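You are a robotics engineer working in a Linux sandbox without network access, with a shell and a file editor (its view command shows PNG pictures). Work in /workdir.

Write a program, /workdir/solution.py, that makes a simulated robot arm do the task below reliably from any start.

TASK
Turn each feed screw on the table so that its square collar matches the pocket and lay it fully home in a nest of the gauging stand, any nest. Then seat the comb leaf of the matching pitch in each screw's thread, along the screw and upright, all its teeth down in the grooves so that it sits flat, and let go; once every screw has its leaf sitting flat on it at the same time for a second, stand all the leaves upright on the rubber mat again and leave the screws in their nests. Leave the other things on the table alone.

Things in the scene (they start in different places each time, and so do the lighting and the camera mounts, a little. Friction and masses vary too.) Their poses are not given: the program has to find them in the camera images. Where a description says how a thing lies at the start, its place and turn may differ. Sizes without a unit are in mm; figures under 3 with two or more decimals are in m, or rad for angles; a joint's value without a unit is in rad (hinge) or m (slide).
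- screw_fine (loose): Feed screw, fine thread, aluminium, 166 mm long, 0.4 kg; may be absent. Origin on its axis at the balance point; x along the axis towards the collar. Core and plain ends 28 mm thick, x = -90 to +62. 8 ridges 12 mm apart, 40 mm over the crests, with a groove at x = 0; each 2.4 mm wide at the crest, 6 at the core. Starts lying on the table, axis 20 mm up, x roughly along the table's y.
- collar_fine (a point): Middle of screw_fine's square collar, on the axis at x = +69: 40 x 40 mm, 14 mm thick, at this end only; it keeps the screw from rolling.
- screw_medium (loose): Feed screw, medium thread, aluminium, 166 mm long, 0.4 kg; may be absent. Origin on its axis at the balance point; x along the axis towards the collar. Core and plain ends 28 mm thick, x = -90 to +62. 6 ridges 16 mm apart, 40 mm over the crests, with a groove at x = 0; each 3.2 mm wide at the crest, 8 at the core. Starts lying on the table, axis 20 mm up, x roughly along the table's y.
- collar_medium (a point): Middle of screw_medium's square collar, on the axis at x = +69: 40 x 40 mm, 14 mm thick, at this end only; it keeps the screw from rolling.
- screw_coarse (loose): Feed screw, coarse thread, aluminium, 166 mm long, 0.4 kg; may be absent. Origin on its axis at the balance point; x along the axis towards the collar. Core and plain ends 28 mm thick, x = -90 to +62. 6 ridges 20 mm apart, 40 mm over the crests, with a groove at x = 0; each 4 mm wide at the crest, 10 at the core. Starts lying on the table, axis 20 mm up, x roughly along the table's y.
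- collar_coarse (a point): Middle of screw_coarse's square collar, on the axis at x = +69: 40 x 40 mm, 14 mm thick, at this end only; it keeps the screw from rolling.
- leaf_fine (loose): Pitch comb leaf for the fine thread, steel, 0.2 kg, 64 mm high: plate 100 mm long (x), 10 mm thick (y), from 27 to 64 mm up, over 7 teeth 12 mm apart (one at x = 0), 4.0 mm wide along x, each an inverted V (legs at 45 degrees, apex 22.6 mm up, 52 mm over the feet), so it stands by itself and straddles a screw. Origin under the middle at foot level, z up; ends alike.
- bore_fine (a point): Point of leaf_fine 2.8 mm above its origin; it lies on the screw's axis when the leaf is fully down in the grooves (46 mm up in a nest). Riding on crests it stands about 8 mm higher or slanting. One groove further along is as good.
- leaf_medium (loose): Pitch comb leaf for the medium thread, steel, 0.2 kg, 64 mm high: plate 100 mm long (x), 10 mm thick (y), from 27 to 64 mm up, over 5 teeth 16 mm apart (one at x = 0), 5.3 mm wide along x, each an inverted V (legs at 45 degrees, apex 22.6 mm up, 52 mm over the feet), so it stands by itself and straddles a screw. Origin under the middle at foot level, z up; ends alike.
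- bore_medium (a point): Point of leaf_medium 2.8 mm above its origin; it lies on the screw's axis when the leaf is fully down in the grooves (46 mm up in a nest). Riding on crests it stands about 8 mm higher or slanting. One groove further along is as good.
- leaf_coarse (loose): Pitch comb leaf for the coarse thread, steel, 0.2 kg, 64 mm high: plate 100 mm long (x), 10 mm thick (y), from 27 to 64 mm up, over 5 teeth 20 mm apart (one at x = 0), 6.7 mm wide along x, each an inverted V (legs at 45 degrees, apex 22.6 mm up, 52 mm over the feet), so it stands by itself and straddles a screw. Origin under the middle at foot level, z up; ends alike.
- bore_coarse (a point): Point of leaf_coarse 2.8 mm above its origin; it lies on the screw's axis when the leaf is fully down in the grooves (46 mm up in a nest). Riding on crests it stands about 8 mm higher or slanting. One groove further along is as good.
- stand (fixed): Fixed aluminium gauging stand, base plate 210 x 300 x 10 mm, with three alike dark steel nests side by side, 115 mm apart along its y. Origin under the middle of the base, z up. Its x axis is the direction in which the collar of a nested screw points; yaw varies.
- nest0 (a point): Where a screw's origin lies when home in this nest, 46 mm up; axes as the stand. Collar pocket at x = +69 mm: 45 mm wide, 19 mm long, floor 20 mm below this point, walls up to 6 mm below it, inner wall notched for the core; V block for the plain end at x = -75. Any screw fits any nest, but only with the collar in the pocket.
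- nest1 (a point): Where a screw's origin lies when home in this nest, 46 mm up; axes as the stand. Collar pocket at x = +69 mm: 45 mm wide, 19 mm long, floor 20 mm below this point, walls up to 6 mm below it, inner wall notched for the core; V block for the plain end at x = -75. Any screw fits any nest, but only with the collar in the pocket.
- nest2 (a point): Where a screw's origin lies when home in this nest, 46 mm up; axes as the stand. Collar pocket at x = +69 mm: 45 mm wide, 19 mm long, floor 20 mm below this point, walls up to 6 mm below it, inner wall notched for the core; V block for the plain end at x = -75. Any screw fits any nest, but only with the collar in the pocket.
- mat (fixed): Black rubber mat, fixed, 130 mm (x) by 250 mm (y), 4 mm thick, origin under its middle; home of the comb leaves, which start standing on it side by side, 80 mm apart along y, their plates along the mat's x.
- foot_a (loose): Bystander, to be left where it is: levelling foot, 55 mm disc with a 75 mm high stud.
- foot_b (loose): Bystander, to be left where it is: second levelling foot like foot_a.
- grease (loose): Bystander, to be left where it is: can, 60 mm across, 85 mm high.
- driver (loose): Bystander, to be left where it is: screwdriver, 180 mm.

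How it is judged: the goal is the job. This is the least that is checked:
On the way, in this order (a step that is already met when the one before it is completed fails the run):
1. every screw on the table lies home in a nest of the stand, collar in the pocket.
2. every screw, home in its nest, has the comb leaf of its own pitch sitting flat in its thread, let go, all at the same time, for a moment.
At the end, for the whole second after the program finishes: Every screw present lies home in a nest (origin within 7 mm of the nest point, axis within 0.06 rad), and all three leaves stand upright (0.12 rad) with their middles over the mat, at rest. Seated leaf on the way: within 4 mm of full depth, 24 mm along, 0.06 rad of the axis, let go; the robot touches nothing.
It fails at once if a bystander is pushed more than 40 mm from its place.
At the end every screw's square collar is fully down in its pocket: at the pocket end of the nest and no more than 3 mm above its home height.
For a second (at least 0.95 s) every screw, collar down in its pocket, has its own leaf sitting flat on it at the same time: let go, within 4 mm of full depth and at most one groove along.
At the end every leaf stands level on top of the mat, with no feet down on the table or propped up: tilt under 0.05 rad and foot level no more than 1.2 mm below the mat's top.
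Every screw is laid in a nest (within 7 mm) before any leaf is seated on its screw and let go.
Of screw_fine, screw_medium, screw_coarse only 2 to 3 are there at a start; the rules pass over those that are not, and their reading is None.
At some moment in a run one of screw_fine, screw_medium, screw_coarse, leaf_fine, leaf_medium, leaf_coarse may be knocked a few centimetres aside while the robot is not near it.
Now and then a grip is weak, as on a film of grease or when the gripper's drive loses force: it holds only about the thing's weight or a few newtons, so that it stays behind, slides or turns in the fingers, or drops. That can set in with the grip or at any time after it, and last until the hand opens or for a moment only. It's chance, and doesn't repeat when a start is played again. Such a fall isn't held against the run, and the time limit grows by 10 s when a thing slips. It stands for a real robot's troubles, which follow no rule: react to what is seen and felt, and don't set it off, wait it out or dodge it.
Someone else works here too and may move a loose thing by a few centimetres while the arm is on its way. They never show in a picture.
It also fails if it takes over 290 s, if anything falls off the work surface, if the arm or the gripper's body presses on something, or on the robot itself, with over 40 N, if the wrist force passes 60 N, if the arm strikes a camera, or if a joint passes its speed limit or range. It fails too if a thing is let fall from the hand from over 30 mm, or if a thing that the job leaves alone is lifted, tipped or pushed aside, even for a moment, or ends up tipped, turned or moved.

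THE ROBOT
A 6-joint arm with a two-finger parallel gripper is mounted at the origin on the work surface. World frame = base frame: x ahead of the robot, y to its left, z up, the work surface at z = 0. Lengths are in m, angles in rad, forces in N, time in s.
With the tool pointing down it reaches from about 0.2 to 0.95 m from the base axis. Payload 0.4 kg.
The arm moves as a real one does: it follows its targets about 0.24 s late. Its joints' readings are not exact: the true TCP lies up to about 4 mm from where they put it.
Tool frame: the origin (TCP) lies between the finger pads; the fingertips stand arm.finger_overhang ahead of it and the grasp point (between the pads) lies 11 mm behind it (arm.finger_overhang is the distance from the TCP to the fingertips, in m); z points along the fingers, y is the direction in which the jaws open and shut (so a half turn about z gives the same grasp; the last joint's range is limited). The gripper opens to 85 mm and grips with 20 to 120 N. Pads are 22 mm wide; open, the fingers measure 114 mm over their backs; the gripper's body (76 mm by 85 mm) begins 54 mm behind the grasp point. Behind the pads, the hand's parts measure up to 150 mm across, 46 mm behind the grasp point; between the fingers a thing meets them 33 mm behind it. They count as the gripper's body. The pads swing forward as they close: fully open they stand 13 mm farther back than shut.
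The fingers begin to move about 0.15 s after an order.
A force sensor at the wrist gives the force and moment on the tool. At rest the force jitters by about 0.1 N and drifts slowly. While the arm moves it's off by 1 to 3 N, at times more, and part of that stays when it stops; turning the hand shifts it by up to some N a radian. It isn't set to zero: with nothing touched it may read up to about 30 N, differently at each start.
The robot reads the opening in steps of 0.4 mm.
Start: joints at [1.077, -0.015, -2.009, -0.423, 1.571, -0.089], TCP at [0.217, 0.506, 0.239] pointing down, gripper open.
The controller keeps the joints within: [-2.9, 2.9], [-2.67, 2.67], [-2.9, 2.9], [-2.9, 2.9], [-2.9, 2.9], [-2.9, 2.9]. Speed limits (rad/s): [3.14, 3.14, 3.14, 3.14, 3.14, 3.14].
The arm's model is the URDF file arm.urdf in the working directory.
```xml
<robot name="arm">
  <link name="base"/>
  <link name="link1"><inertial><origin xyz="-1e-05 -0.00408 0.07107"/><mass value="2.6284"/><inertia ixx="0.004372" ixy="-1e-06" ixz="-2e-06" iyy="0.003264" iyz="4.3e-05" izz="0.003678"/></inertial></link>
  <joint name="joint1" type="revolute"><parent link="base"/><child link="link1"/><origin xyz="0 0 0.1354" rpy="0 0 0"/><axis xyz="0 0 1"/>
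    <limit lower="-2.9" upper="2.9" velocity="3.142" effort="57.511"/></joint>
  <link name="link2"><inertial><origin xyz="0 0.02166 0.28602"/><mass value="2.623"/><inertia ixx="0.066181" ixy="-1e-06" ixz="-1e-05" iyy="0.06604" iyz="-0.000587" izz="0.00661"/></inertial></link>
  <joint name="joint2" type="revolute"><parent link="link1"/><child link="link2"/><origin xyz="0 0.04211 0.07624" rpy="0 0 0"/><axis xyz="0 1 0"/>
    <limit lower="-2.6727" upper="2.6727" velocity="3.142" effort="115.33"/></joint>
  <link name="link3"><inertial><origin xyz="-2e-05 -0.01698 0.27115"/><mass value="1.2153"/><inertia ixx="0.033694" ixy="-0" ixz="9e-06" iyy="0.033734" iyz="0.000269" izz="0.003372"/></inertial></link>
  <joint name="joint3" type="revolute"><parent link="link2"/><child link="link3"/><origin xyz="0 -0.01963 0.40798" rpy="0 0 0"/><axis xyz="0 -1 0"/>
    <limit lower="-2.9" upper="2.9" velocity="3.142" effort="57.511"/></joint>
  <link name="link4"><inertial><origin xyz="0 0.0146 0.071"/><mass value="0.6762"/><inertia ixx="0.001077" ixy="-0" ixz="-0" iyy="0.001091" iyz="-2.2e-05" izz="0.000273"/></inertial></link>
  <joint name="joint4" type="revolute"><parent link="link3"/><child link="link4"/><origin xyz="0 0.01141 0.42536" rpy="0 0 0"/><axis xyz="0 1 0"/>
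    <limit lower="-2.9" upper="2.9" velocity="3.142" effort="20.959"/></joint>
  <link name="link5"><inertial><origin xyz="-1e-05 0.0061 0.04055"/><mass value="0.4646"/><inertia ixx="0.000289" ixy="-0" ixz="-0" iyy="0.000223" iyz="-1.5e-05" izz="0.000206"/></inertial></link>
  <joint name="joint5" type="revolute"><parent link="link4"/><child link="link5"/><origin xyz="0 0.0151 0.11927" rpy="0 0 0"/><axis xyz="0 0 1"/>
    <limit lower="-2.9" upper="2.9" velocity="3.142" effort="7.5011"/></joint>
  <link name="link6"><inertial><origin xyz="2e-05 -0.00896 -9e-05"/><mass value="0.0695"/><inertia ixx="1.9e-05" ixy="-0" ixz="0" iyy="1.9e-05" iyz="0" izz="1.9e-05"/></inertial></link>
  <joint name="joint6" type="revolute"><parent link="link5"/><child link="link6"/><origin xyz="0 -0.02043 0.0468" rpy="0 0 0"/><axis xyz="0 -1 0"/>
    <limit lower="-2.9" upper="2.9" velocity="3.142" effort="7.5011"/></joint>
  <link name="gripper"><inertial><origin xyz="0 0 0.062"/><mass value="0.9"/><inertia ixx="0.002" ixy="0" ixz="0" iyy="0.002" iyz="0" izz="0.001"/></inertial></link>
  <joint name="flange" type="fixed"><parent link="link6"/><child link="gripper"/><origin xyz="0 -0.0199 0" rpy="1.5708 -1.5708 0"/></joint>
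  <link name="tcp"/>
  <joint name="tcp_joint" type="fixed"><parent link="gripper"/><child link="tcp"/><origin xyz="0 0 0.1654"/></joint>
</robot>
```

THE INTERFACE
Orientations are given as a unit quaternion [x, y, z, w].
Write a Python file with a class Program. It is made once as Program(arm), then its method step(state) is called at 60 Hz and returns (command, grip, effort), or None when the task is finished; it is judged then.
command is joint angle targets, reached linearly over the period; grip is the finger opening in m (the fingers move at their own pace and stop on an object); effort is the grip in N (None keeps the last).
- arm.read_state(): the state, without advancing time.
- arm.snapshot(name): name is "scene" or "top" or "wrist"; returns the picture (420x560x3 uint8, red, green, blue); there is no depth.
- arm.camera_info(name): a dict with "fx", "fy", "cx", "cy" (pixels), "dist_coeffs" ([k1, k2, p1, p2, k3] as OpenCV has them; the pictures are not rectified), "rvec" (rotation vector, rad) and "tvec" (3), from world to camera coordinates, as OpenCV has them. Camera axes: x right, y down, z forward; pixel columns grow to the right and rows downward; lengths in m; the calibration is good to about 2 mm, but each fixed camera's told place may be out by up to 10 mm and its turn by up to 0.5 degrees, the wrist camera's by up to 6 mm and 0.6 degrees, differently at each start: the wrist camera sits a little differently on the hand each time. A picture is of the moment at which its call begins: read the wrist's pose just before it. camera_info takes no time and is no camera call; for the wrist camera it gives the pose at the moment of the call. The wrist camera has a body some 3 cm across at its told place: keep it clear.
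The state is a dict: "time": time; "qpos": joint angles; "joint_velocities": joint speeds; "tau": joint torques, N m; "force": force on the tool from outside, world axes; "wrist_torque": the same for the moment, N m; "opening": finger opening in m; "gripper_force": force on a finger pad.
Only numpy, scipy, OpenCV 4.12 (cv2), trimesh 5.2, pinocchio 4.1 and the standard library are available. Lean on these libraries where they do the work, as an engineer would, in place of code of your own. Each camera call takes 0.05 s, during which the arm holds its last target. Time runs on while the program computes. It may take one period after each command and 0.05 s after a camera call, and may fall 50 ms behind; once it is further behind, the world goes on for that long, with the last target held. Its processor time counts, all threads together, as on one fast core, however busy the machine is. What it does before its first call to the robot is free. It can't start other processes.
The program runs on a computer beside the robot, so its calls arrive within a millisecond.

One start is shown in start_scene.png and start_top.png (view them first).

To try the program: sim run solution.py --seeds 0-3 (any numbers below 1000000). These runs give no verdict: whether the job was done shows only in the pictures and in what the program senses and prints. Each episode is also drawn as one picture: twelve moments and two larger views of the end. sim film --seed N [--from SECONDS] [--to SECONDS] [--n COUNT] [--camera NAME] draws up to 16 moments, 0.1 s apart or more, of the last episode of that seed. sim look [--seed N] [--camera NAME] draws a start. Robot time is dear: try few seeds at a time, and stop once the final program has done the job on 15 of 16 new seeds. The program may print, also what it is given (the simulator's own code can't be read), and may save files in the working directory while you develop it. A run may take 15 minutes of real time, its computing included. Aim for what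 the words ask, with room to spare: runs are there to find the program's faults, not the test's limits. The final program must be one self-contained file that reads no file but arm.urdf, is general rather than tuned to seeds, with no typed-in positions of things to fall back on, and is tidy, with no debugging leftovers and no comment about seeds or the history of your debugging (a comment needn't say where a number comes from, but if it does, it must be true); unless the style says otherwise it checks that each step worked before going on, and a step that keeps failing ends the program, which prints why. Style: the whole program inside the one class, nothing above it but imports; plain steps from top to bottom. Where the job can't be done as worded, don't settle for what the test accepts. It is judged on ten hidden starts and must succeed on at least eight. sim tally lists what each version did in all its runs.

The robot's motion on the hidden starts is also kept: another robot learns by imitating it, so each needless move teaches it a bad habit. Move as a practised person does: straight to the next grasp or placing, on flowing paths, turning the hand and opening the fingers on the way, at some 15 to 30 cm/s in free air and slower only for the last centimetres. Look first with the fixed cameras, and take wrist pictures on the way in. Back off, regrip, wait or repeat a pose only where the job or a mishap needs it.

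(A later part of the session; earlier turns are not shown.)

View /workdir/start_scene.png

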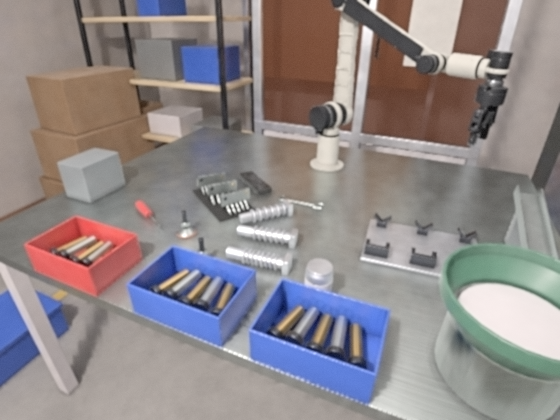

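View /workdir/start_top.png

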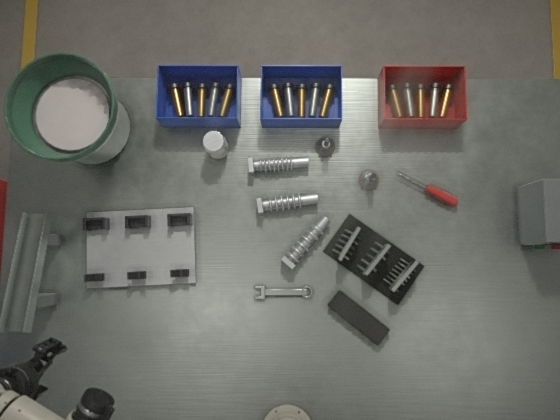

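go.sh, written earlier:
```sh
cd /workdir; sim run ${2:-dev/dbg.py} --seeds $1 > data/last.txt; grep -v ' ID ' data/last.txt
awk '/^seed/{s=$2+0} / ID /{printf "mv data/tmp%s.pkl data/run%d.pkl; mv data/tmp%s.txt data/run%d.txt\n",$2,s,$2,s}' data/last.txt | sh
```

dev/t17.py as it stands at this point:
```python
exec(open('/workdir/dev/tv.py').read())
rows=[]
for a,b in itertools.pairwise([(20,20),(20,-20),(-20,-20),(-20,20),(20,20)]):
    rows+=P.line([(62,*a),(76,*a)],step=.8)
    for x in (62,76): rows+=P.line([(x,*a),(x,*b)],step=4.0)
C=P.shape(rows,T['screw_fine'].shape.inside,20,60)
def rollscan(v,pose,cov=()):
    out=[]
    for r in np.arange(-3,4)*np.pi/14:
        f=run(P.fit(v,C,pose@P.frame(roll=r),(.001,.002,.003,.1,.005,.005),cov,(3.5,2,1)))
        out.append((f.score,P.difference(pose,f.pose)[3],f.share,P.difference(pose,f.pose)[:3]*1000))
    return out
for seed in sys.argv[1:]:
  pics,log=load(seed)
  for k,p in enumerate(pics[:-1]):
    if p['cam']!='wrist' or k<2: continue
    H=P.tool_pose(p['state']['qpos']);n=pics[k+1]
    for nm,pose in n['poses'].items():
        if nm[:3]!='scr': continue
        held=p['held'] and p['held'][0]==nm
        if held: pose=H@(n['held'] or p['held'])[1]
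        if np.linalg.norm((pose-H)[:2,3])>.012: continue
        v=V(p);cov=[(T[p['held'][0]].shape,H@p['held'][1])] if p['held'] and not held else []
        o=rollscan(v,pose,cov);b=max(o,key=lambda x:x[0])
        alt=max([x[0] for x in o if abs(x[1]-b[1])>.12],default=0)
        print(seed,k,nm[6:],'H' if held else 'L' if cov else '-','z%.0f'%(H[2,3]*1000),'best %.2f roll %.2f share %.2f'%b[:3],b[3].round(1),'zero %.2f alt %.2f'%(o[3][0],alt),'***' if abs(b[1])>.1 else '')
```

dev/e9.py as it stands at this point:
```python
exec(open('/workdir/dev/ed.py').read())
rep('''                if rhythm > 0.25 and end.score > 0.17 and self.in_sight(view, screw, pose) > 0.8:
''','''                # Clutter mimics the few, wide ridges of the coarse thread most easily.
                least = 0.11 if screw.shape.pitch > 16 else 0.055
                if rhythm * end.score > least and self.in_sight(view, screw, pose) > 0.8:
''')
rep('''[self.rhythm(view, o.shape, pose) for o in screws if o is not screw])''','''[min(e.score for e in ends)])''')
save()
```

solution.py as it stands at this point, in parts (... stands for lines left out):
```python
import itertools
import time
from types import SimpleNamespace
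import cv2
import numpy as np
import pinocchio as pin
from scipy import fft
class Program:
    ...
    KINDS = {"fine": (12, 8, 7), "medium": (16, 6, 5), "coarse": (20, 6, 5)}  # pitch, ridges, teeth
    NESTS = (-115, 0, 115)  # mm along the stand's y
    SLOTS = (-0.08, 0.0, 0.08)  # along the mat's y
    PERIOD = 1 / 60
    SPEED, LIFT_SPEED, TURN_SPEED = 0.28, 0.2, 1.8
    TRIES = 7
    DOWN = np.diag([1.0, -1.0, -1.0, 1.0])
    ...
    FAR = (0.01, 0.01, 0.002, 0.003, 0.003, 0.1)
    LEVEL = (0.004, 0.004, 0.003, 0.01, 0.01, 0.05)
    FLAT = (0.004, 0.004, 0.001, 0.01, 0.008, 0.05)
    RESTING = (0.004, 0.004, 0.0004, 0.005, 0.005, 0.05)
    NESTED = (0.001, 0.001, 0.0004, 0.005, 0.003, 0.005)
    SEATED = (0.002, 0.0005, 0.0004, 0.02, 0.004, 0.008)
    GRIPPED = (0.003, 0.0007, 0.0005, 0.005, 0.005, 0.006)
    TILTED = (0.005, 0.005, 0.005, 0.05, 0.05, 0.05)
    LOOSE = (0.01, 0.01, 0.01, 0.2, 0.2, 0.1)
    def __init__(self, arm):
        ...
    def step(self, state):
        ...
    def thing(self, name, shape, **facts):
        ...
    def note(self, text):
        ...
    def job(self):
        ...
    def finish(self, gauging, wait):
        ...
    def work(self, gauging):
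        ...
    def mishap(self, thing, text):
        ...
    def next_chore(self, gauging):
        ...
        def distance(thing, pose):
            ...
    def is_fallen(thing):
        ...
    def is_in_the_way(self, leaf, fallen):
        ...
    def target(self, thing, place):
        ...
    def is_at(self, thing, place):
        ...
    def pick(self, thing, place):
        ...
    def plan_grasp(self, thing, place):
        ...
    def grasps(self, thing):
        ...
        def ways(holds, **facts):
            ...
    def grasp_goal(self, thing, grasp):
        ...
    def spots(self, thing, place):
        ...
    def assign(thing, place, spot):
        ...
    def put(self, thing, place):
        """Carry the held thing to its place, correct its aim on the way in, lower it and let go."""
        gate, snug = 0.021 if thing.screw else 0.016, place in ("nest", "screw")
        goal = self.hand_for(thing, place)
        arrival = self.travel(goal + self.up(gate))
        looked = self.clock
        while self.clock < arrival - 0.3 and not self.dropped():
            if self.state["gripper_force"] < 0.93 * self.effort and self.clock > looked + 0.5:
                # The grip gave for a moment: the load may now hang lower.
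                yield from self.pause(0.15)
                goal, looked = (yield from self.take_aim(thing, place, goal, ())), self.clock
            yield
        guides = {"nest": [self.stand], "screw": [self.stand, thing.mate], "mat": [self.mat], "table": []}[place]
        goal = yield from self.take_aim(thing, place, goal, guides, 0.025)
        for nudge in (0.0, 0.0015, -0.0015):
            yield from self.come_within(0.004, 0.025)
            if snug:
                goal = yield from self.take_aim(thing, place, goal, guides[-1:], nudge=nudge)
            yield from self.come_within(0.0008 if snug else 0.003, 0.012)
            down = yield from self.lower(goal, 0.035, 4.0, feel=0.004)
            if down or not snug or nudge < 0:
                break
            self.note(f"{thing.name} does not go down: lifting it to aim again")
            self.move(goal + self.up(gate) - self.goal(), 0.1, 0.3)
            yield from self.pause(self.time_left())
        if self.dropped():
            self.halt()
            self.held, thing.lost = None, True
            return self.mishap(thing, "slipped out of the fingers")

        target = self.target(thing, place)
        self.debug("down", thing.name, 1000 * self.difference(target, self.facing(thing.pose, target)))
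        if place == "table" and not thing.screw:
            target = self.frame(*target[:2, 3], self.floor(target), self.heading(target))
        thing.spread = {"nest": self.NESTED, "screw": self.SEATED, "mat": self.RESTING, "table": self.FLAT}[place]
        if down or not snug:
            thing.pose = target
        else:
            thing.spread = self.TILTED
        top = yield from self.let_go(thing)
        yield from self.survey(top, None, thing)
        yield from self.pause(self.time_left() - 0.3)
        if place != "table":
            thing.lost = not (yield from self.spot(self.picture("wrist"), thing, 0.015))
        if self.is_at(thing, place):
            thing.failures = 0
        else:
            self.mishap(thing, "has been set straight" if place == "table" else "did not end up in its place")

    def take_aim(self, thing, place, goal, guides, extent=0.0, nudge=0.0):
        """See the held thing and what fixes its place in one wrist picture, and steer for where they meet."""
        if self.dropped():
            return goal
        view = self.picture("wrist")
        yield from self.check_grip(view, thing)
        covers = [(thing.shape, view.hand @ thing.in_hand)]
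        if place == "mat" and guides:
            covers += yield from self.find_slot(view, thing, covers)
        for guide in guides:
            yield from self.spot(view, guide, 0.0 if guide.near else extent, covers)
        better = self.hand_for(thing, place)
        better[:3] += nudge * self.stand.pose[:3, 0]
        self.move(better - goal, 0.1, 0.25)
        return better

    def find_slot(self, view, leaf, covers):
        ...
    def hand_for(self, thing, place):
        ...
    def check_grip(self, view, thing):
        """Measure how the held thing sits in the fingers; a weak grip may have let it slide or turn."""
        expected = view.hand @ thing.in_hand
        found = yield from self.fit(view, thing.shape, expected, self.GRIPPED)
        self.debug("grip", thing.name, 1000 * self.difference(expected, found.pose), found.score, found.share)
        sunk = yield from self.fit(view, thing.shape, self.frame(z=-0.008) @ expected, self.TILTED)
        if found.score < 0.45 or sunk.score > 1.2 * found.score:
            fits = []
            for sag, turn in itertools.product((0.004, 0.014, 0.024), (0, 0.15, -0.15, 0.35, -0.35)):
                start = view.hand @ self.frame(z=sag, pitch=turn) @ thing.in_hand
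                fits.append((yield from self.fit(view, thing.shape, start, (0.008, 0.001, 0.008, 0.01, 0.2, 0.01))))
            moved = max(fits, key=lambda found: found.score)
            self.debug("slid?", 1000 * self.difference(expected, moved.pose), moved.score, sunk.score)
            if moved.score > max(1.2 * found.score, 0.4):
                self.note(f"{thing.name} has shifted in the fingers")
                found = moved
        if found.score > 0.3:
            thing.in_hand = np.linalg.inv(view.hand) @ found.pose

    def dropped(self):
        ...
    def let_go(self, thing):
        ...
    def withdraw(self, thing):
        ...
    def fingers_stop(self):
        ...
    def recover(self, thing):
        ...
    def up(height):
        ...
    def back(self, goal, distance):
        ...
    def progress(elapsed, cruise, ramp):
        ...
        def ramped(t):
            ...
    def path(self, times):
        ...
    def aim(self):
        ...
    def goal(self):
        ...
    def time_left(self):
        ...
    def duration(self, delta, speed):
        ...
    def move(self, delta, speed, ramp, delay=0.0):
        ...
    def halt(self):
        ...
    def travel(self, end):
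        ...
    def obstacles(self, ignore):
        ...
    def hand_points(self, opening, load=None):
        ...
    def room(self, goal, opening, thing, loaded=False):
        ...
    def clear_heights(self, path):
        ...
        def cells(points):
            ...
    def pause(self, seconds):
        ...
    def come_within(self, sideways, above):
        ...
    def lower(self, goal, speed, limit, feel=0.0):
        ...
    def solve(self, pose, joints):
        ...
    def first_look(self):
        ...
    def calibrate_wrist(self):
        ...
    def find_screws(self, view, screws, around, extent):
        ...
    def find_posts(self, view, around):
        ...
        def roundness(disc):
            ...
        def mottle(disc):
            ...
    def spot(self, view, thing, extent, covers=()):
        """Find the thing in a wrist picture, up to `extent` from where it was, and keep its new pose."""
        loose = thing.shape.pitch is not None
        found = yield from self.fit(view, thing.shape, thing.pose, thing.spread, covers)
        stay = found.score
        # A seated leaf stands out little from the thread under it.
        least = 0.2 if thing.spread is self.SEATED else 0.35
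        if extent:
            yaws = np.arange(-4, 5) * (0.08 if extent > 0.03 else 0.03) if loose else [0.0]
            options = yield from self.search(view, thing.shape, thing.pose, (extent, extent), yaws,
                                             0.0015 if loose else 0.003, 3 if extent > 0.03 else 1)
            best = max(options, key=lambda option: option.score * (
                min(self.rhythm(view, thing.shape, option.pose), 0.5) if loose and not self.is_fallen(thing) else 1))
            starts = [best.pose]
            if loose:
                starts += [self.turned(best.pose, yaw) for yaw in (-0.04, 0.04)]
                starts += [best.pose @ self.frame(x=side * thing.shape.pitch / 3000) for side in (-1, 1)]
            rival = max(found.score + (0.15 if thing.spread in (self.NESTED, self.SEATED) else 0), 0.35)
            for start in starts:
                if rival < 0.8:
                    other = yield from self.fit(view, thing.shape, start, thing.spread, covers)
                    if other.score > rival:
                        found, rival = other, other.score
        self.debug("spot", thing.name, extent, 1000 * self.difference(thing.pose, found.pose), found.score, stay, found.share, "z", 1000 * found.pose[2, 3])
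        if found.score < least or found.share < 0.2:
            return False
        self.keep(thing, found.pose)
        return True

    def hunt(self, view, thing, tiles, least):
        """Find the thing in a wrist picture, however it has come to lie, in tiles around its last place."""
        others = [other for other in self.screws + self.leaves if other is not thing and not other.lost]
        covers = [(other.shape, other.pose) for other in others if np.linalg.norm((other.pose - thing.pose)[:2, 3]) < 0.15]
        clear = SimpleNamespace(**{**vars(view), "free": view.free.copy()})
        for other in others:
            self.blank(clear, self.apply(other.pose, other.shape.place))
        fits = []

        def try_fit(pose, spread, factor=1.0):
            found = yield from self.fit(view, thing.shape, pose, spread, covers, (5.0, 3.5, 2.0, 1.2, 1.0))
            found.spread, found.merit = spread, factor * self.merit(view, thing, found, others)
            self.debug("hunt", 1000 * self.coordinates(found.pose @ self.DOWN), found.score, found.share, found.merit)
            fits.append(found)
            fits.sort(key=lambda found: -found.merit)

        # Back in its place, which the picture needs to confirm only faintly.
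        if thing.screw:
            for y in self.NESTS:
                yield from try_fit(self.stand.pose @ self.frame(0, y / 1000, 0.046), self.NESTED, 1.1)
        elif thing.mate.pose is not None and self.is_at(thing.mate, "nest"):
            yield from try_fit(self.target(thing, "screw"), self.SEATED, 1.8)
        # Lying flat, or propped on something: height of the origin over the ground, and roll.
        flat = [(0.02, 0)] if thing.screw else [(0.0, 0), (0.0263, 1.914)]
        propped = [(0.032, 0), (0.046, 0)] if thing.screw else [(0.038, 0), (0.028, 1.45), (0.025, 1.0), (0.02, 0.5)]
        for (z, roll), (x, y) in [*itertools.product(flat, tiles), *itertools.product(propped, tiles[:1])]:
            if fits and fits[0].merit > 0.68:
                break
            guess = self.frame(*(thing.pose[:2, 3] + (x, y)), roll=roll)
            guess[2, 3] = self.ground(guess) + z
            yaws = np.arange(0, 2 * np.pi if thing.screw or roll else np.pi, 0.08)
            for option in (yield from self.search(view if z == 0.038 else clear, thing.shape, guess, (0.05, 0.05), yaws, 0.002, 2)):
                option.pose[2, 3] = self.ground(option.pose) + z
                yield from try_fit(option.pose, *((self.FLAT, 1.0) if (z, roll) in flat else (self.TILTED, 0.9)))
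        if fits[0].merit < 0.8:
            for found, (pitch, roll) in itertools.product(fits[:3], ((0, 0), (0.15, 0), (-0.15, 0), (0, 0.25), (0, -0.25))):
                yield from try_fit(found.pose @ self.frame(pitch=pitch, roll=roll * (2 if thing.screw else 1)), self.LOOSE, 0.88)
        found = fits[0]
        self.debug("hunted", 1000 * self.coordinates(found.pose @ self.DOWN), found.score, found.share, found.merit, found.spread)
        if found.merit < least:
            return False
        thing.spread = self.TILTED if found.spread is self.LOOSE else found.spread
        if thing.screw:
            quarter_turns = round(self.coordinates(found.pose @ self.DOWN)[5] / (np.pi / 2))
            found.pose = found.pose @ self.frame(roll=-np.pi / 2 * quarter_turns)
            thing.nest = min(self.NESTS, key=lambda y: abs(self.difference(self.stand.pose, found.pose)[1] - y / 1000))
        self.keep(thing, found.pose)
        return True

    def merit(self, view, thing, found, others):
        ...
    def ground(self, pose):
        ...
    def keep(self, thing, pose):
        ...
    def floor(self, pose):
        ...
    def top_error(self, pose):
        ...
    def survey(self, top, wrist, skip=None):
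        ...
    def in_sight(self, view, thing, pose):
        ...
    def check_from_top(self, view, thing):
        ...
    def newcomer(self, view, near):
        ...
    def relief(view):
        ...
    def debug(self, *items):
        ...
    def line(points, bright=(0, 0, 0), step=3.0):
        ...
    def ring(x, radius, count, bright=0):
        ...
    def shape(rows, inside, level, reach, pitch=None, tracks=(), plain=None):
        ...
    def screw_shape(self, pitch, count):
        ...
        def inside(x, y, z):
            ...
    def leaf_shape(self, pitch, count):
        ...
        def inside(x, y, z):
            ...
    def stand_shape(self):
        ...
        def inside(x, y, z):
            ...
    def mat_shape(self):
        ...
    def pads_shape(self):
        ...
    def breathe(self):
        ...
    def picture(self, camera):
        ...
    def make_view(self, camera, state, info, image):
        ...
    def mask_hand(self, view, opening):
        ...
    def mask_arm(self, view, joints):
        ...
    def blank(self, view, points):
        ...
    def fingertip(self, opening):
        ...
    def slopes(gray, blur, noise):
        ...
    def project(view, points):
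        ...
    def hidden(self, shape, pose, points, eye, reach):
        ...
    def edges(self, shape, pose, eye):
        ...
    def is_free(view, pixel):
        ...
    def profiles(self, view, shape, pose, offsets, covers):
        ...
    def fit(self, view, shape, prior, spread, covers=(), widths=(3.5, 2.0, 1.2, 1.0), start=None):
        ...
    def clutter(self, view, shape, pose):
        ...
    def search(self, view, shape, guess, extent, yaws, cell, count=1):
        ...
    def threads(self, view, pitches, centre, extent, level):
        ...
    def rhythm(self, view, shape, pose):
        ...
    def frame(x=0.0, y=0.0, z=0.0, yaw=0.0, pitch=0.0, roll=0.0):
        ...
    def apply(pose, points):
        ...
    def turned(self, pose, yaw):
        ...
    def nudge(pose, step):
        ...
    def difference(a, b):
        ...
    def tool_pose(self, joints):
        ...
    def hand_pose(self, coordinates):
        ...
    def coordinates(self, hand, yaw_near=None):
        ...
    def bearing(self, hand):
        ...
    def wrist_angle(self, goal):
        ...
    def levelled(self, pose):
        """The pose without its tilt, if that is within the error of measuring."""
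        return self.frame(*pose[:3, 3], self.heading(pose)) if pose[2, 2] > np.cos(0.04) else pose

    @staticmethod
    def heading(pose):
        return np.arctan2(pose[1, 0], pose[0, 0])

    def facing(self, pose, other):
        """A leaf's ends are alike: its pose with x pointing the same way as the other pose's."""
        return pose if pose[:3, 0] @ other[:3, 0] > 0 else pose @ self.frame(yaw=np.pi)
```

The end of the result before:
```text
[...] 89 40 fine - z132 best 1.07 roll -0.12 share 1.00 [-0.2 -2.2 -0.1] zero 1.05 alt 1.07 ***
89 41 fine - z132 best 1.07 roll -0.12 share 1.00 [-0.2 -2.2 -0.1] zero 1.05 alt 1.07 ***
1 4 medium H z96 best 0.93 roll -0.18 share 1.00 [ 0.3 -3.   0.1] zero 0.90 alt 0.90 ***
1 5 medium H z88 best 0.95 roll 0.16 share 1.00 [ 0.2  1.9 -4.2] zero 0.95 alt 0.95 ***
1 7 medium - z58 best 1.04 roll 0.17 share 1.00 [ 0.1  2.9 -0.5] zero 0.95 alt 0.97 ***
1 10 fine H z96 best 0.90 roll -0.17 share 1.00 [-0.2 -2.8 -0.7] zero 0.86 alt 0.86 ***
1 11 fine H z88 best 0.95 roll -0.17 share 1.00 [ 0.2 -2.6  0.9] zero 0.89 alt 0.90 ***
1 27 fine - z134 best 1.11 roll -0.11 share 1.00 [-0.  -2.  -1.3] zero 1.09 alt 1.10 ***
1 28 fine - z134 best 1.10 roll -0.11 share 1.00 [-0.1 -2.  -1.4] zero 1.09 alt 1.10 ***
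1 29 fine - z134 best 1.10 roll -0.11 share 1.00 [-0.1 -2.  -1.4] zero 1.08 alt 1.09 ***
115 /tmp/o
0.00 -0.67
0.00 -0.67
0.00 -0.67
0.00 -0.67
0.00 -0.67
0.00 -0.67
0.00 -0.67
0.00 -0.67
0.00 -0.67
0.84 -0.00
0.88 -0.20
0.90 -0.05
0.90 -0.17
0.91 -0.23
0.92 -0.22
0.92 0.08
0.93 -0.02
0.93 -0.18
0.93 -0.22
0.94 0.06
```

```bash
cd /workdir && python3 - <<'E'
s=open('dev/t17.py').read()
s=s.replace("for r in np.arange(-3,4)*np.pi/14:","for r in (-.6,-.3,0,.3,.6):").replace("P.fit(v,C,pose@P.frame(roll=r),(.001,.002,.003,.1,.005,.005),cov,(3.5,2,1))","P.fit(v,T[nm].shape,pose@P.frame(roll=r),(.002,.002,.002,.15,.02,.02),cov)").replace("o[3][0]","o[2][0]").replace("        v=V(p);cov","        if (H[:3,0]@pose[:3,0])<0: continue\n        v=V(p);cov")
open('dev/t17.py','w').write(s)
E
python3 dev/t17.py 60 26 5 9 42 89 1 2 3 4 > /tmp/o; grep '^60' /tmp/o; grep -v '^60' /tmp/o | grep '\*\*'; wc -l /tmp/o
```

```text
60 4 coarse H z116 best 0.72 roll 0.02 share 0.64 [-0.3  0.   2.3] zero 0.70 alt 0.54 
60 5 coarse H z83 best 0.74 roll -0.01 share 0.64 [-0.3  0.2  2.3] zero 0.74 alt 0.63 
60 7 coarse - z46 best 0.77 roll 0.01 share 0.76 [-0.1  0.   1.2] zero 0.77 alt 0.57 
60 16 medium - z128 best 0.68 roll 0.47 share 1.00 [-0.3 -2.2 -1.1] zero 0.57 alt 0.57 ***
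60 18 medium H z98 best 0.75 roll 0.55 share 0.67 [-0.2 -0.1  0.4] zero 0.57 alt 0.58 ***
60 19 medium H z91 best 0.78 roll 0.55 share 0.66 [-0.2 -0.   0.5] zero 0.59 alt 0.60 ***
60 21 medium - z54 best 0.73 roll 0.46 share 0.82 [ 0.5 -0.6  1.8] zero 0.59 alt 0.59 ***
60 25 coarse L z125 best 0.89 roll 0.03 share 0.51 [-0.1  0.1 -0.4] zero 0.88 alt 0.72 
60 27 coarse - z88 best 0.69 roll 0.01 share 0.84 [-0.6 -0.2  1.4] zero 0.69 alt 0.56 
60 31 medium L z128 best 0.90 roll 0.45 share 0.55 [0.  3.6 0.3] zero 0.86 alt 0.62 ***
60 33 medium - z95 best 0.73 roll 0.45 share 0.84 [-0.4  3.   1.8] zero 0.72 alt 0.49 ***
60 35 medium - z141 best 0.74 roll 0.45 share 0.97 [-0.   3.4  0. ] zero 0.73 alt 0.57 ***
60 36 medium - z142 best 0.73 roll 0.45 share 0.97 [0.1 3.4 0.2] zero 0.72 alt 0.56 ***
60 37 medium - z142 best 0.72 roll 0.45 share 0.97 [-0.   3.6  0. ] zero 0.71 alt 0.54 ***
60 42 coarse - z152 best 0.67 roll 0.04 share 0.96 [ 0.1  0.5 -0.2] zero 0.66 alt 0.53 
26 5 fine H z87 best 0.61 roll 0.12 share 0.71 [ 0.6 -0.   0.9] zero 0.59 alt 0.55 ***
1 5 medium H z88 best 0.67 roll 0.18 share 0.75 [-0.1  0.4 -5.9] zero 0.65 alt 0.65 ***
146 /tmp/o
```

```bash
cd /workdir && cat > dev/e11.py <<'E'
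exec(open('/workdir/dev/ed.py').read())
rep('''        if found.score < least or found.share < 0.2:
            return False
        self.keep(thing, found.pose)
        return True
''','''        if loose and thing.screw and (rolled := (yield from self.rolled_fit(view, thing, found, covers))):
            found, thing.spread = rolled, self.TILTED
        if found.score < least or found.share < (0.2 if loose else 0.1):
            return False
        self.keep(thing, found.pose)
        return True

    def rolled_fit(self, view, screw, found, covers=()):
        """A clearly better fit with the screw rolled about its axis, if there is one. Only the collar shows that."""
        collar = self.project(view, self.apply(found.pose, np.array([(0.069, y, 0.02) for y in (-0.02, 0.02)])))
        if found.score > 0.7 or not self.is_free(view, collar).all():
            return None
        same, rolled = [found], []
        for roll in (0, 0.3, -0.3, 0.6, -0.6):
            other = yield from self.fit(view, screw.shape, found.pose @ self.frame(roll=roll), self.ROLLED, covers)
            (same if abs(self.difference(found.pose, other.pose)[3]) < 0.2 else rolled).append(other)
        best = max(rolled, key=lambda other: other.score, default=found)
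        if best.score < max(other.score for other in same) + 0.06:
            return None
        self.debug("rolled", 1000 * self.difference(found.pose, best.pose), best.score, found.score)
        best.pose = self.face_up(best.pose)
        return best
''')
rep('''    TILTED =''','''    ROLLED = (0.002, 0.002, 0.002, 0.15, 0.02, 0.02)
    TILTED =''')
rep('''            quarter_turns = round(self.coordinates(found.pose @ self.DOWN)[5] / (np.pi / 2))
            found.pose = found.pose @ self.frame(roll=-np.pi / 2 * quarter_turns)
''','''            found.pose = self.face_up(found.pose)
''')
rep('''    def facing(self''','''    def face_up(self, pose):
        """A collar's four sides are alike: a screw's pose with z on the side that is most nearly up."""
        return pose @ self.frame(roll=-np.pi / 2 * round(np.arctan2(pose[2, 1], pose[2, 2]) / (np.pi / 2)))

    def facing(self''')
rep('''                found = moved
''','''                found = moved
        if thing.screw:
            found = (yield from self.rolled_fit(view, thing, found)) or found
''')
rep('''"screw": [self.stand, thing.mate], "mat"''','''"screw": [thing.mate, self.stand], "mat"''')
rep('''goal, guides, 0.025)''','''goal, guides[:1])''')
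rep('''goal, guides[-1:], nudge=nudge)
''','''goal, guides, nudge)
            if place == "screw" and thing.mate.spread is self.TILTED and not self.is_at(thing.mate, "nest"):
                self.mishap(thing.mate, "is not home in its nest")
                return (yield from self.put(thing, "mat"))
''')
rep('''guides, extent=0.0, nudge=0.0)''','''guides, nudge=0.0)''')
rep('''0.0 if guide.near else extent, covers)''','''0.0 if guide.near else 0.025, covers)''')
save()
E
python3 dev/e11.py; sh dev/go.sh 60,100,101,102
```

```text
seed 60: ran (61.28 s, 0.43 s of it while the program computed)
  peaks (forces smoothed over 0.04 s; joint_speed as a share of its limit): {'wrist_N': 8.5, 'joint_speed': 0.5}
  printed:
    0.6 s: found screw_medium, screw_coarse
    42.2 s: every screw has its leaf sitting flat on it
    59.9 s: done: the screws are in their nests and the leaves stand on the mat
seed 100: ran (83.39 s, 0.39 s of it while the program computed)
  peaks (forces smoothed over 0.04 s; joint_speed as a share of its limit): {'wrist_N': 14.0, 'joint_speed': 0.55}; upsets: ['leaf_coarse knocked at 8.4 s']
  printed:
    0.4 s: found screw_medium, screw_fine, screw_coarse
    17.1 s: leaf_coarse has been moved
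    55.2 s: every screw has its leaf sitting flat on it
    81.8 s: done: the screws are in their nests and the leaves stand on the mat
seed 101: ran (58.85 s, 0.72 s of it while the program computed)
  peaks (forces smoothed over 0.04 s; joint_speed as a share of its limit): {'wrist_N': 13.4, 'joint_speed': 0.48}; upsets: ['screw_coarse knocked at 37.2 s']
  printed:
    0.6 s: found screw_medium, screw_coarse
    34.3 s: every screw has its leaf sitting flat on it
    40.0 s: screw_coarse has left its place
    57.4 s: done: the screws are in their nests and the leaves stand on the mat
seed 102: ran (78.33 s, 3.13 s of it while the program computed)
  peaks (forces smoothed over 0.04 s; joint_speed as a share of its limit): {'wrist_N': 42.17, 'joint_speed': 0.72}; upsets: ['screw_fine was moved 26 mm at 2.7 s', 'leaf_fine knocked at 11.2 s']
  printed:
    0.5 s: found screw_coarse, screw_medium
    15.5 s: leaf_fine has been moved
    37.8 s: every screw has its leaf sitting flat on it
    40.6 s: leaf_fine is not where it was
    50.0 s: leaf_fine has been set straight
    51.8 s: leaf_fine is not where it was
    62.7 s: leaf_fine has been set straight
    64.6 s: leaf_fine is not where it was
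    75.0 s: leaf_fine has been set straight
    76.9 s: leaf_fine is not where it was
    Stopped: leaf_fine could not be brought to its place in 7 tries
seed 60 drawn, picture: /workdir/pics/film_136_60.png
seed 100 drawn, picture: /workdir/pics/film_136_100.png
seed 101 drawn, picture: /workdir/pics/film_136_101.png
seed 102 drawn, picture: /workdir/pics/film_136_102.png
4 run
```

```bash
cd /workdir && grep -v ' hunt ' data/run102.txt | cut -c1-170 | awk '$1<53'; echo; awk '$1>36 && $1<48' data/run101.txt | cut -c1-170
```

View /workdir/pics/film_136_102.png

```text
0.35 #0 screw? screw_fine [661.6 -69.4] 0.21 0.26 1.00 [np.float64(0.13883943855762482)]
0.37 #0 screw? screw_medium [531.1 -76.6] 0.23 0.37 1.00 [np.float64(0.12454996258020401)]
0.38 #0 screw? screw_coarse [476.7  14.8] 0.37 0.65 1.00 [np.float64(0.12798961997032166)]
0.40 #0 screw? screw_coarse [ 603.8 -113.4] 0.13 0.31 1.00 [np.float64(0.11027461290359497)]
0.42 #0 screw? screw_coarse [ 769. -108.] 0.09 0.31 1.00 [np.float64(0.0914098471403122)]
0.48 #1 pads [ 3.3  0.6  4.3 -0.4 -2.6 -0.8] 0.97
0.48 #1 ** found screw_coarse, screw_medium
0.48 #1 plan screw_coarse nest 1.87 [476.7  14.8  17.  877.1  -0.    0. ] 37.59
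2.75 #2 spot screw_coarse 0.06 [-8.2 -2.1 -1.8  0.1  0.1 52.3] 0.77 0.26 0.77 z 18.25
3.20 #3 spot screw_coarse 0.02 [0.1 0.5 0.4 0.1 2.2 1. ] 0.72 0.72 0.93 z 18.69
6.10 #4 grip screw_coarse [ 0.1 -0.  -0.2  0.2  2.1 -0.2] 0.68 0.66
6.23 #4 spot stand 0.03 [-7.9 -4.8 -0.2  3.8  1.9 -0.5] 0.84 0.51 0.56 z 0.80
6.48 #5 grip screw_coarse [-0.   0.1 -0.2  0.6  3.1 -1.2] 0.70 0.66
6.48 #5 spot stand 0.00 [-0.2 -0.  -0.6 -6.5 -2.1  0.3] 0.83 0.83 0.55 z 0.18
7.78 #5 down screw_coarse [ 0.2  0.2 -1.4  0.6 -0.7  1.1]
7.97 #6 top screw_medium False 0.24 0.54 0 [0.4 5.6] 0.20 [   1.1   14.1    0.     0.     0.  -200. ]
7.98 #6 top leaf_fine False 0.42 0.62 0.05 [ 0. -0.] 0.42 [ 0. -0.  0.  0. -0. -0.]
8.02 #6 top leaf_medium False 0.54 0.34 0.03 [0. 0.]
8.03 #6 top leaf_coarse False 0.72 0.65 0.05 [-0.  0.] 0.71 [-0.  0.  0.  0. -0. -0.]
8.28 #7 spot screw_coarse 0.01 [ 0.4  0.2 -0.5  0.4  0.5  1. ] 0.76 0.76 0.78 z 45.72
8.28 #7 plan screw_medium nest 4.87 [  522.7   -80.7    16.3 -2281.6     0.      0. ] 55.35
10.17 #8 spot screw_medium 0.06 [  1.4   8.   -0.6   0.4   3.4 -96.7] 0.76 0.56 0.91 z 18.70
10.57 #9 spot screw_medium 0.02 [-0.3 -0.3 -0.9 -1.3  1.4 -1.4] 0.65 0.65 0.95 z 17.83
13.55 #10 grip screw_medium [-0.1 -0.  -0.   0.8  3.8 -0.2] 0.71 0.66
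13.62 #10 spot stand 0.00 [-0.7 -1.6  1.5  3.5  1.5  7.3] 0.92 0.92 0.33 z 1.65
13.93 #11 grip screw_medium [ 0.  -0.   0.4  0.9  1.6 -0.2] 0.69 0.67
14.08 #11 spot stand 0.00 [ 0.5  1.6 -0.9 -1.3 -3.2 -9.1] 0.73 0.73 0.37 z 0.71
15.33 #11 down screw_medium [ 0.2  0.1 -2.3 -0.1 -1.   0.3]
15.52 #12 top leaf_fine False 0.05 0.07 0.23 [ 5.4 -1.6] 0.17 [  1.2 -44.7   0.    0.   -0.   -0. ]
15.52 #12 ** leaf_fine has been moved
15.57 #12 top leaf_medium False 0.51 0.32 0.03 [0. 0.]
15.58 #12 top leaf_coarse False 0.71 0.66 0.05 [0. 0.] 0.70 [ 0.  0.  0.  0. -0. -0.]
15.83 #13 spot screw_medium 0.01 [ 0.5 -0.  -0.8  0.8  0.5  2.3] 0.73 0.73 0.81 z 45.92
15.83 #13 plan leaf_coarse screw 1.31 [ 485.9 -501.6   45.9 -417.8    0.     0. ] 28.64
18.70 #14 spot mat 0.03 [-1.6  0.8 -1.8  1.7  1.5  0.3] 1.01 1.01 0.97 z -2.18
18.82 #14 spot leaf_coarse 0.06 [ 1.7 -0.7 -0.1 -3.4  0.1 -4.1] 0.79 0.78 0.88 z 1.86
19.07 #15 spot leaf_coarse 0.02 [ 0.2 -0.1  0.1  4.9 -0.3  3.4] 0.90 0.90 0.98 z 1.94
23.00 #16 grip leaf_coarse [-0.9 -0.1 -0.5  1.9  7.3  1.2] 0.73 0.49
23.92 #17 grip leaf_coarse [-0.1  0.  -0.4  3.7  2.4  0. ] 0.70 0.49
23.92 #17 spot screw_coarse 0.00 [ 0.5 -0.3 -0.   0.6  0.1 -0.5] 0.82 0.82 0.74 z 45.70
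24.33 #18 grip leaf_coarse [-0.1  0.3 -0.3 -5.3 -1.2 -0.1] 0.71 0.49
24.33 #18 spot screw_coarse 0.00 [-0.2  0.2  0.   0.1 -0.1  0.6] 0.94 0.94 0.52 z 45.71
24.33 #18 spot stand 0.00 [-0.1 -0.1 -0.4 -8.6 -5.4 -0.8] 0.78 0.78 0.68 z 0.36
25.87 #18 down leaf_coarse [ 0.   0.2  0.2 -0.1 -0.7  0. ]
26.03 #19 top screw_medium False 0.31 0.56 0 [-0.  0.] 0.31 [-0.  0.  0.  0.  0. -0.]
26.05 #19 top leaf_fine False 0.16 0.52 0.20 [ 0. -0.] 0.16 [ 0. -0.  0.  0. -0. -0.]
26.08 #19 top leaf_medium False 0.51 0.30 0.03 [0. 0.]
26.48 #20 spot leaf_coarse 0.01 [-0.1  0.2 -0.3 -1.8 -0.9  3. ] 0.49 0.49 0.77 z 42.59
26.48 #20 plan leaf_medium screw 1.36 [ 533.7 -442.1   43.8 -531.9    0.     0. ] 74.57
29.63 #21 spot leaf_medium 0.06 [ 0.7 -0.1  0.   0.7  0.1  1.6] 0.78 0.78 0.98 z 1.88
29.90 #22 spot leaf_medium 0.02 [ 0.3 -0.4  0.1  1.8 -0.5  2.1] 0.84 0.84 0.99 z 1.99
33.93 #23 grip leaf_medium [-0.   0.  -0.2  0.7  5.6  0.5] 0.74 0.48
33.93 #23 spot screw_medium 0.00 [ 0.6 -0.4 -0.1  0.5  0.2 -0.7] 0.84 0.84 0.73 z 45.82
34.35 #24 grip leaf_medium [-0.   0.1 -0.2 -1.8  2.1  0.2] 0.63 0.47
34.42 #24 spot screw_medium 0.00 [-0.2  0.4  0.   0.4 -0.1 -0.3] 0.88 0.88 0.54 z 45.86
34.43 #24 spot stand 0.00 [ 0.5 -0.1 -0.8  0.7 -7.1 -1.3] 0.77 0.77 0.49 z -0.40
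35.93 #24 down leaf_medium [ 0.3  0.  -2.5 -0.7 -1.4  0.2]
36.10 #25 top leaf_fine False 0.17 0.51 0.20 [ 0. -0.] 0.17 [ 0. -0.  0.  0. -0. -0.]
36.52 #26 spot leaf_medium 0.01 [ 0.9  0.  -0.3  1.5 -0.4  0.7] 0.54 0.54 0.75 z 42.72
37.67 #28 top leaf_fine False 0.16 0.51 0.20 [ 0. -0.] 0.16 [ 0. -0.  0.  0. -0. -0.]
37.80 #28 spot leaf_medium 0.01 [-0.  -0.1 -0.3 -2.9 -3.6 -0.5] 0.61 0.61 0.97 z 42.37
37.80 #28 spot leaf_coarse 0.01 [0.3 0.4 0.  3.9 0.2 1.1] 0.70 0.70 0.77 z 42.60
37.80 #28 ** every screw has its leaf sitting flat on it
37.80 #28 plan leaf_fine mat 0.56 [ 593.6 -330.6   43.6 -491.1    0.     0. ] 80.86
40.17 #29 spot leaf_fine 0.06 [-3.9 -0.4  0.1 -2.  -1.1 35.8] 0.06 0.06 1.00 z 1.70
40.58 #30 spot leaf_fine 0.06 [  0.7   1.9  -0.    2.3   1.8 -41.7] -0.12 -0.12 0.99 z 1.61
40.58 #30 ** leaf_fine is not where it was
41.44 #31 hunted [ 598.  -331.3   29.5 2712.6  -19.6 1947.5] 0.73 0.83 0.73 (0.004, 0.004, 0.001, 0.01, 0.008, 0.05)
41.44 #31 plan leaf_fine table 7.16 [  602.5  -321.6    33.4 -1983.3  -697.3   -25.6] 56.67
43.14 #32 spot leaf_fine 0.06 [  0.2   1.4  -1.    5.2   0.9 -19.4] 0.68 0.68 0.91 z 31.20
43.29 #33 spot leaf_fine 0.02 [  0.5  -0.4   0.2   0.5 -12.8  -4.5] 0.60 0.56 0.91 z 30.78
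47.54 #34 grip leaf_fine [0.  0.4 0.1 5.5 2.3 2.8] 0.67 0.67
49.51 #34 down leaf_fine [ -7.7   7.1  23.8  -5.3  23.5 -12.1]
49.71 #35 top leaf_medium True 0.30 0.50 0.14 [0. 0.] 0.30 [0. 0. 0. 0. 0. 0.]
49.74 #35 top leaf_coarse True 0.35 0.71 0.12 [0. 0.] 0.35 [ 0.  0.  0.  0. -0.  0.]
49.96 #35 ** leaf_fine has been set straight
49.96 #35 plan leaf_fine mat 2.22 [531.1 -75.6  40.6  -0.    0.    0. ] 77.13
51.44 #36 spot leaf_fine 0.06 [ -1.1  -4.    0.2   1.1  -1.9 -54.4] -0.13 -0.13 1.00 z -1.20
51.76 #37 spot leaf_fine 0.02 [-1.6 -0.8 -0.3  5.2  1.3  5.9] -0.03 -0.03 0.99 z -1.70
51.76 #37 ** leaf_fine is not where it was

38.35 #30 grip leaf_coarse [ 0.  -0.2 -0.2  1.7 -5.9  2. ] 0.77 0.48
38.52 #30 spot leaf_fine 0.05 [ 0.6  0.1  0.1  2.1 -1.1  3.4] 0.48 0.48 0.82 z 1.22
38.53 #30 spot mat 0.00 [-0.   0.5  0.1  0.   0.9  0.3] 1.17 1.17 0.93 z -2.76
39.82 #30 down leaf_coarse [-0.2 -0.1  0.8 -1.  -3.8 -0.2]
39.98 #31 top screw_coarse False 0.06 0.65 0 [-6.   0.3] 0.43 [-12.    0.5   0.1  -0.   -0.   -0. ]
39.98 #31 ** screw_coarse has left its place
40.02 #31 top leaf_fine False 0.54 0.85 0.13 [ 0. -0.] 0.54 [ 0. -0.  0.  0. -0.  0.]
40.03 #31 top leaf_medium True 0.27 0.64 0.13 [0.1 2. ] 0.27 [ 0.1  2.  -0.  -0.  -0.   0. ]
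40.37 #32 spot leaf_coarse 0.01 [-0.4  0.3  0.   1.2  1.   1.4] 0.80 0.80 0.81 z 1.27
43.33 #33 hunt [527.8 141.9  45.6  35.4 -24.5  -2.9] 0.33 1.00 0.36
43.40 #33 hunt [519.1 250.1  45.1  34.5 -24.   -1.5] 0.63 0.66 0.00
43.40 #33 hunt [514.5 366.3  44.6  38.2 -24.9  -3.3] 0.21 0.21 0.02
43.47 #33 hunt [515.2 138.6  30.7 -11.3  -7.7   1.6] 0.38 1.00 0.24
43.47 #33 hunt [540.4 195.9  28.9  71.6   0.4   1.6] 0.30 1.00 0.06
43.59 #33 hunt [513.7 137.5  45.1 -14.7  -0.4 -33.9] 0.60 1.00 0.54
43.59 #33 hunt [ 523.5  183.3   47.2 3276.3   80.5   23.7] 0.39 1.00 0.05
43.78 #33 hunt [513.7 137.6  45.7 -15.3   4.  -33.6] 0.60 1.00 0.54
43.78 #33 hunt [552.2 136.8  43.9 -20.6  74.1 -62.6] 0.30 1.00 0.11
43.80 #33 hunt [513.7 137.5  45.3 -16.3   3.6 -43.4] 0.62 1.00 0.55
43.82 #33 hunt [513.6 137.6  45.4 -16.8   7.5 -43.3] 0.60 1.00 0.53
43.83 #33 hunt [513.7 137.5  45.3 -15.8   0.5 -43.5] 0.62 1.00 0.55
43.91 #33 hunt [513.7 137.7  45.3 -16.3   2.8 -33.9] 0.60 1.00 0.53
43.91 #33 hunt [513.6 137.5  45.3 -17.3   5.  -50.7] 0.58 1.00 0.51
43.92 #33 hunt [513.7 137.5  45.3 -16.3   3.4 -43.3] 0.62 1.00 0.55
43.94 #33 hunt [513.6 137.6  45.4 -16.9   7.5 -43.1] 0.60 1.00 0.53
43.96 #33 hunt [513.7 137.5  45.3 -15.8   0.3 -43.6] 0.62 1.00 0.55
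43.96 #33 hunt [513.7 137.6  45.3 -15.8   2.2 -33.9] 0.60 1.00 0.53
44.03 #33 hunt [513.7 137.5  45.3 -17.3   4.3 -50.4] 0.59 1.00 0.52
44.05 #33 hunt [ 533.   143.1   40.6   22.7 -259.6  118.5] 0.41 1.00 0.11
44.05 #33 hunt [ 532.7  143.1   40.7   23.2 -240.   112.6] 0.40 1.00 0.12
44.07 #33 hunt [ 534.   143.1   36.3   12.5 -262.5  100.9] 0.42 1.00 0.11
44.07 #33 hunt [ 534.4  136.3   42.1  -13.6 -291.1  300.3] 0.38 1.00 0.09
44.08 #33 hunt [ 531.4  141.1   36.1   -1.7 -143.7 -298.1] 0.31 1.00 0.18
44.08 #33 hunted [513.7 137.5  45.3 -16.3   3.4 -43.3] 0.62 1.00 0.55 (0.01, 0.01, 0.01, 0.2, 0.2, 0.1)
44.08 #33 plan screw_coarse nest 0.74 [513.7 137.5  42.3 -16.3   3.4   0. ] 30.26
44.72 #34 spot screw_coarse 0.06 [  0.4  -2.7  -0.   28.5 -17.6  48.3] 0.71 0.71 0.96 z 45.41
45.08 #35 spot screw_coarse 0.02 [ 0.   0.1 -0.1 17.7  7.6  5. ] 0.63 0.63 1.00 z 45.30
47.60 #36 grip screw_coarse [ 0.   0.1 -0.4  0.   2.6  0.8] 0.73 0.70
47.60 #36 spot stand 0.00 [ 0.1 -0.2  0.4  6.1 12.1  5.1] 0.87 0.87 0.34 z -0.70
47.90 #37 grip screw_coarse [-0.1 -0.  -0.2  0.1  3.2 -0.1] 0.70 0.70
47.97 #37 spot stand 0.00 [-0.1 -0.2 -0.1 10.8 -2.4  2.5] 0.80 0.80 0.38 z -0.84
```

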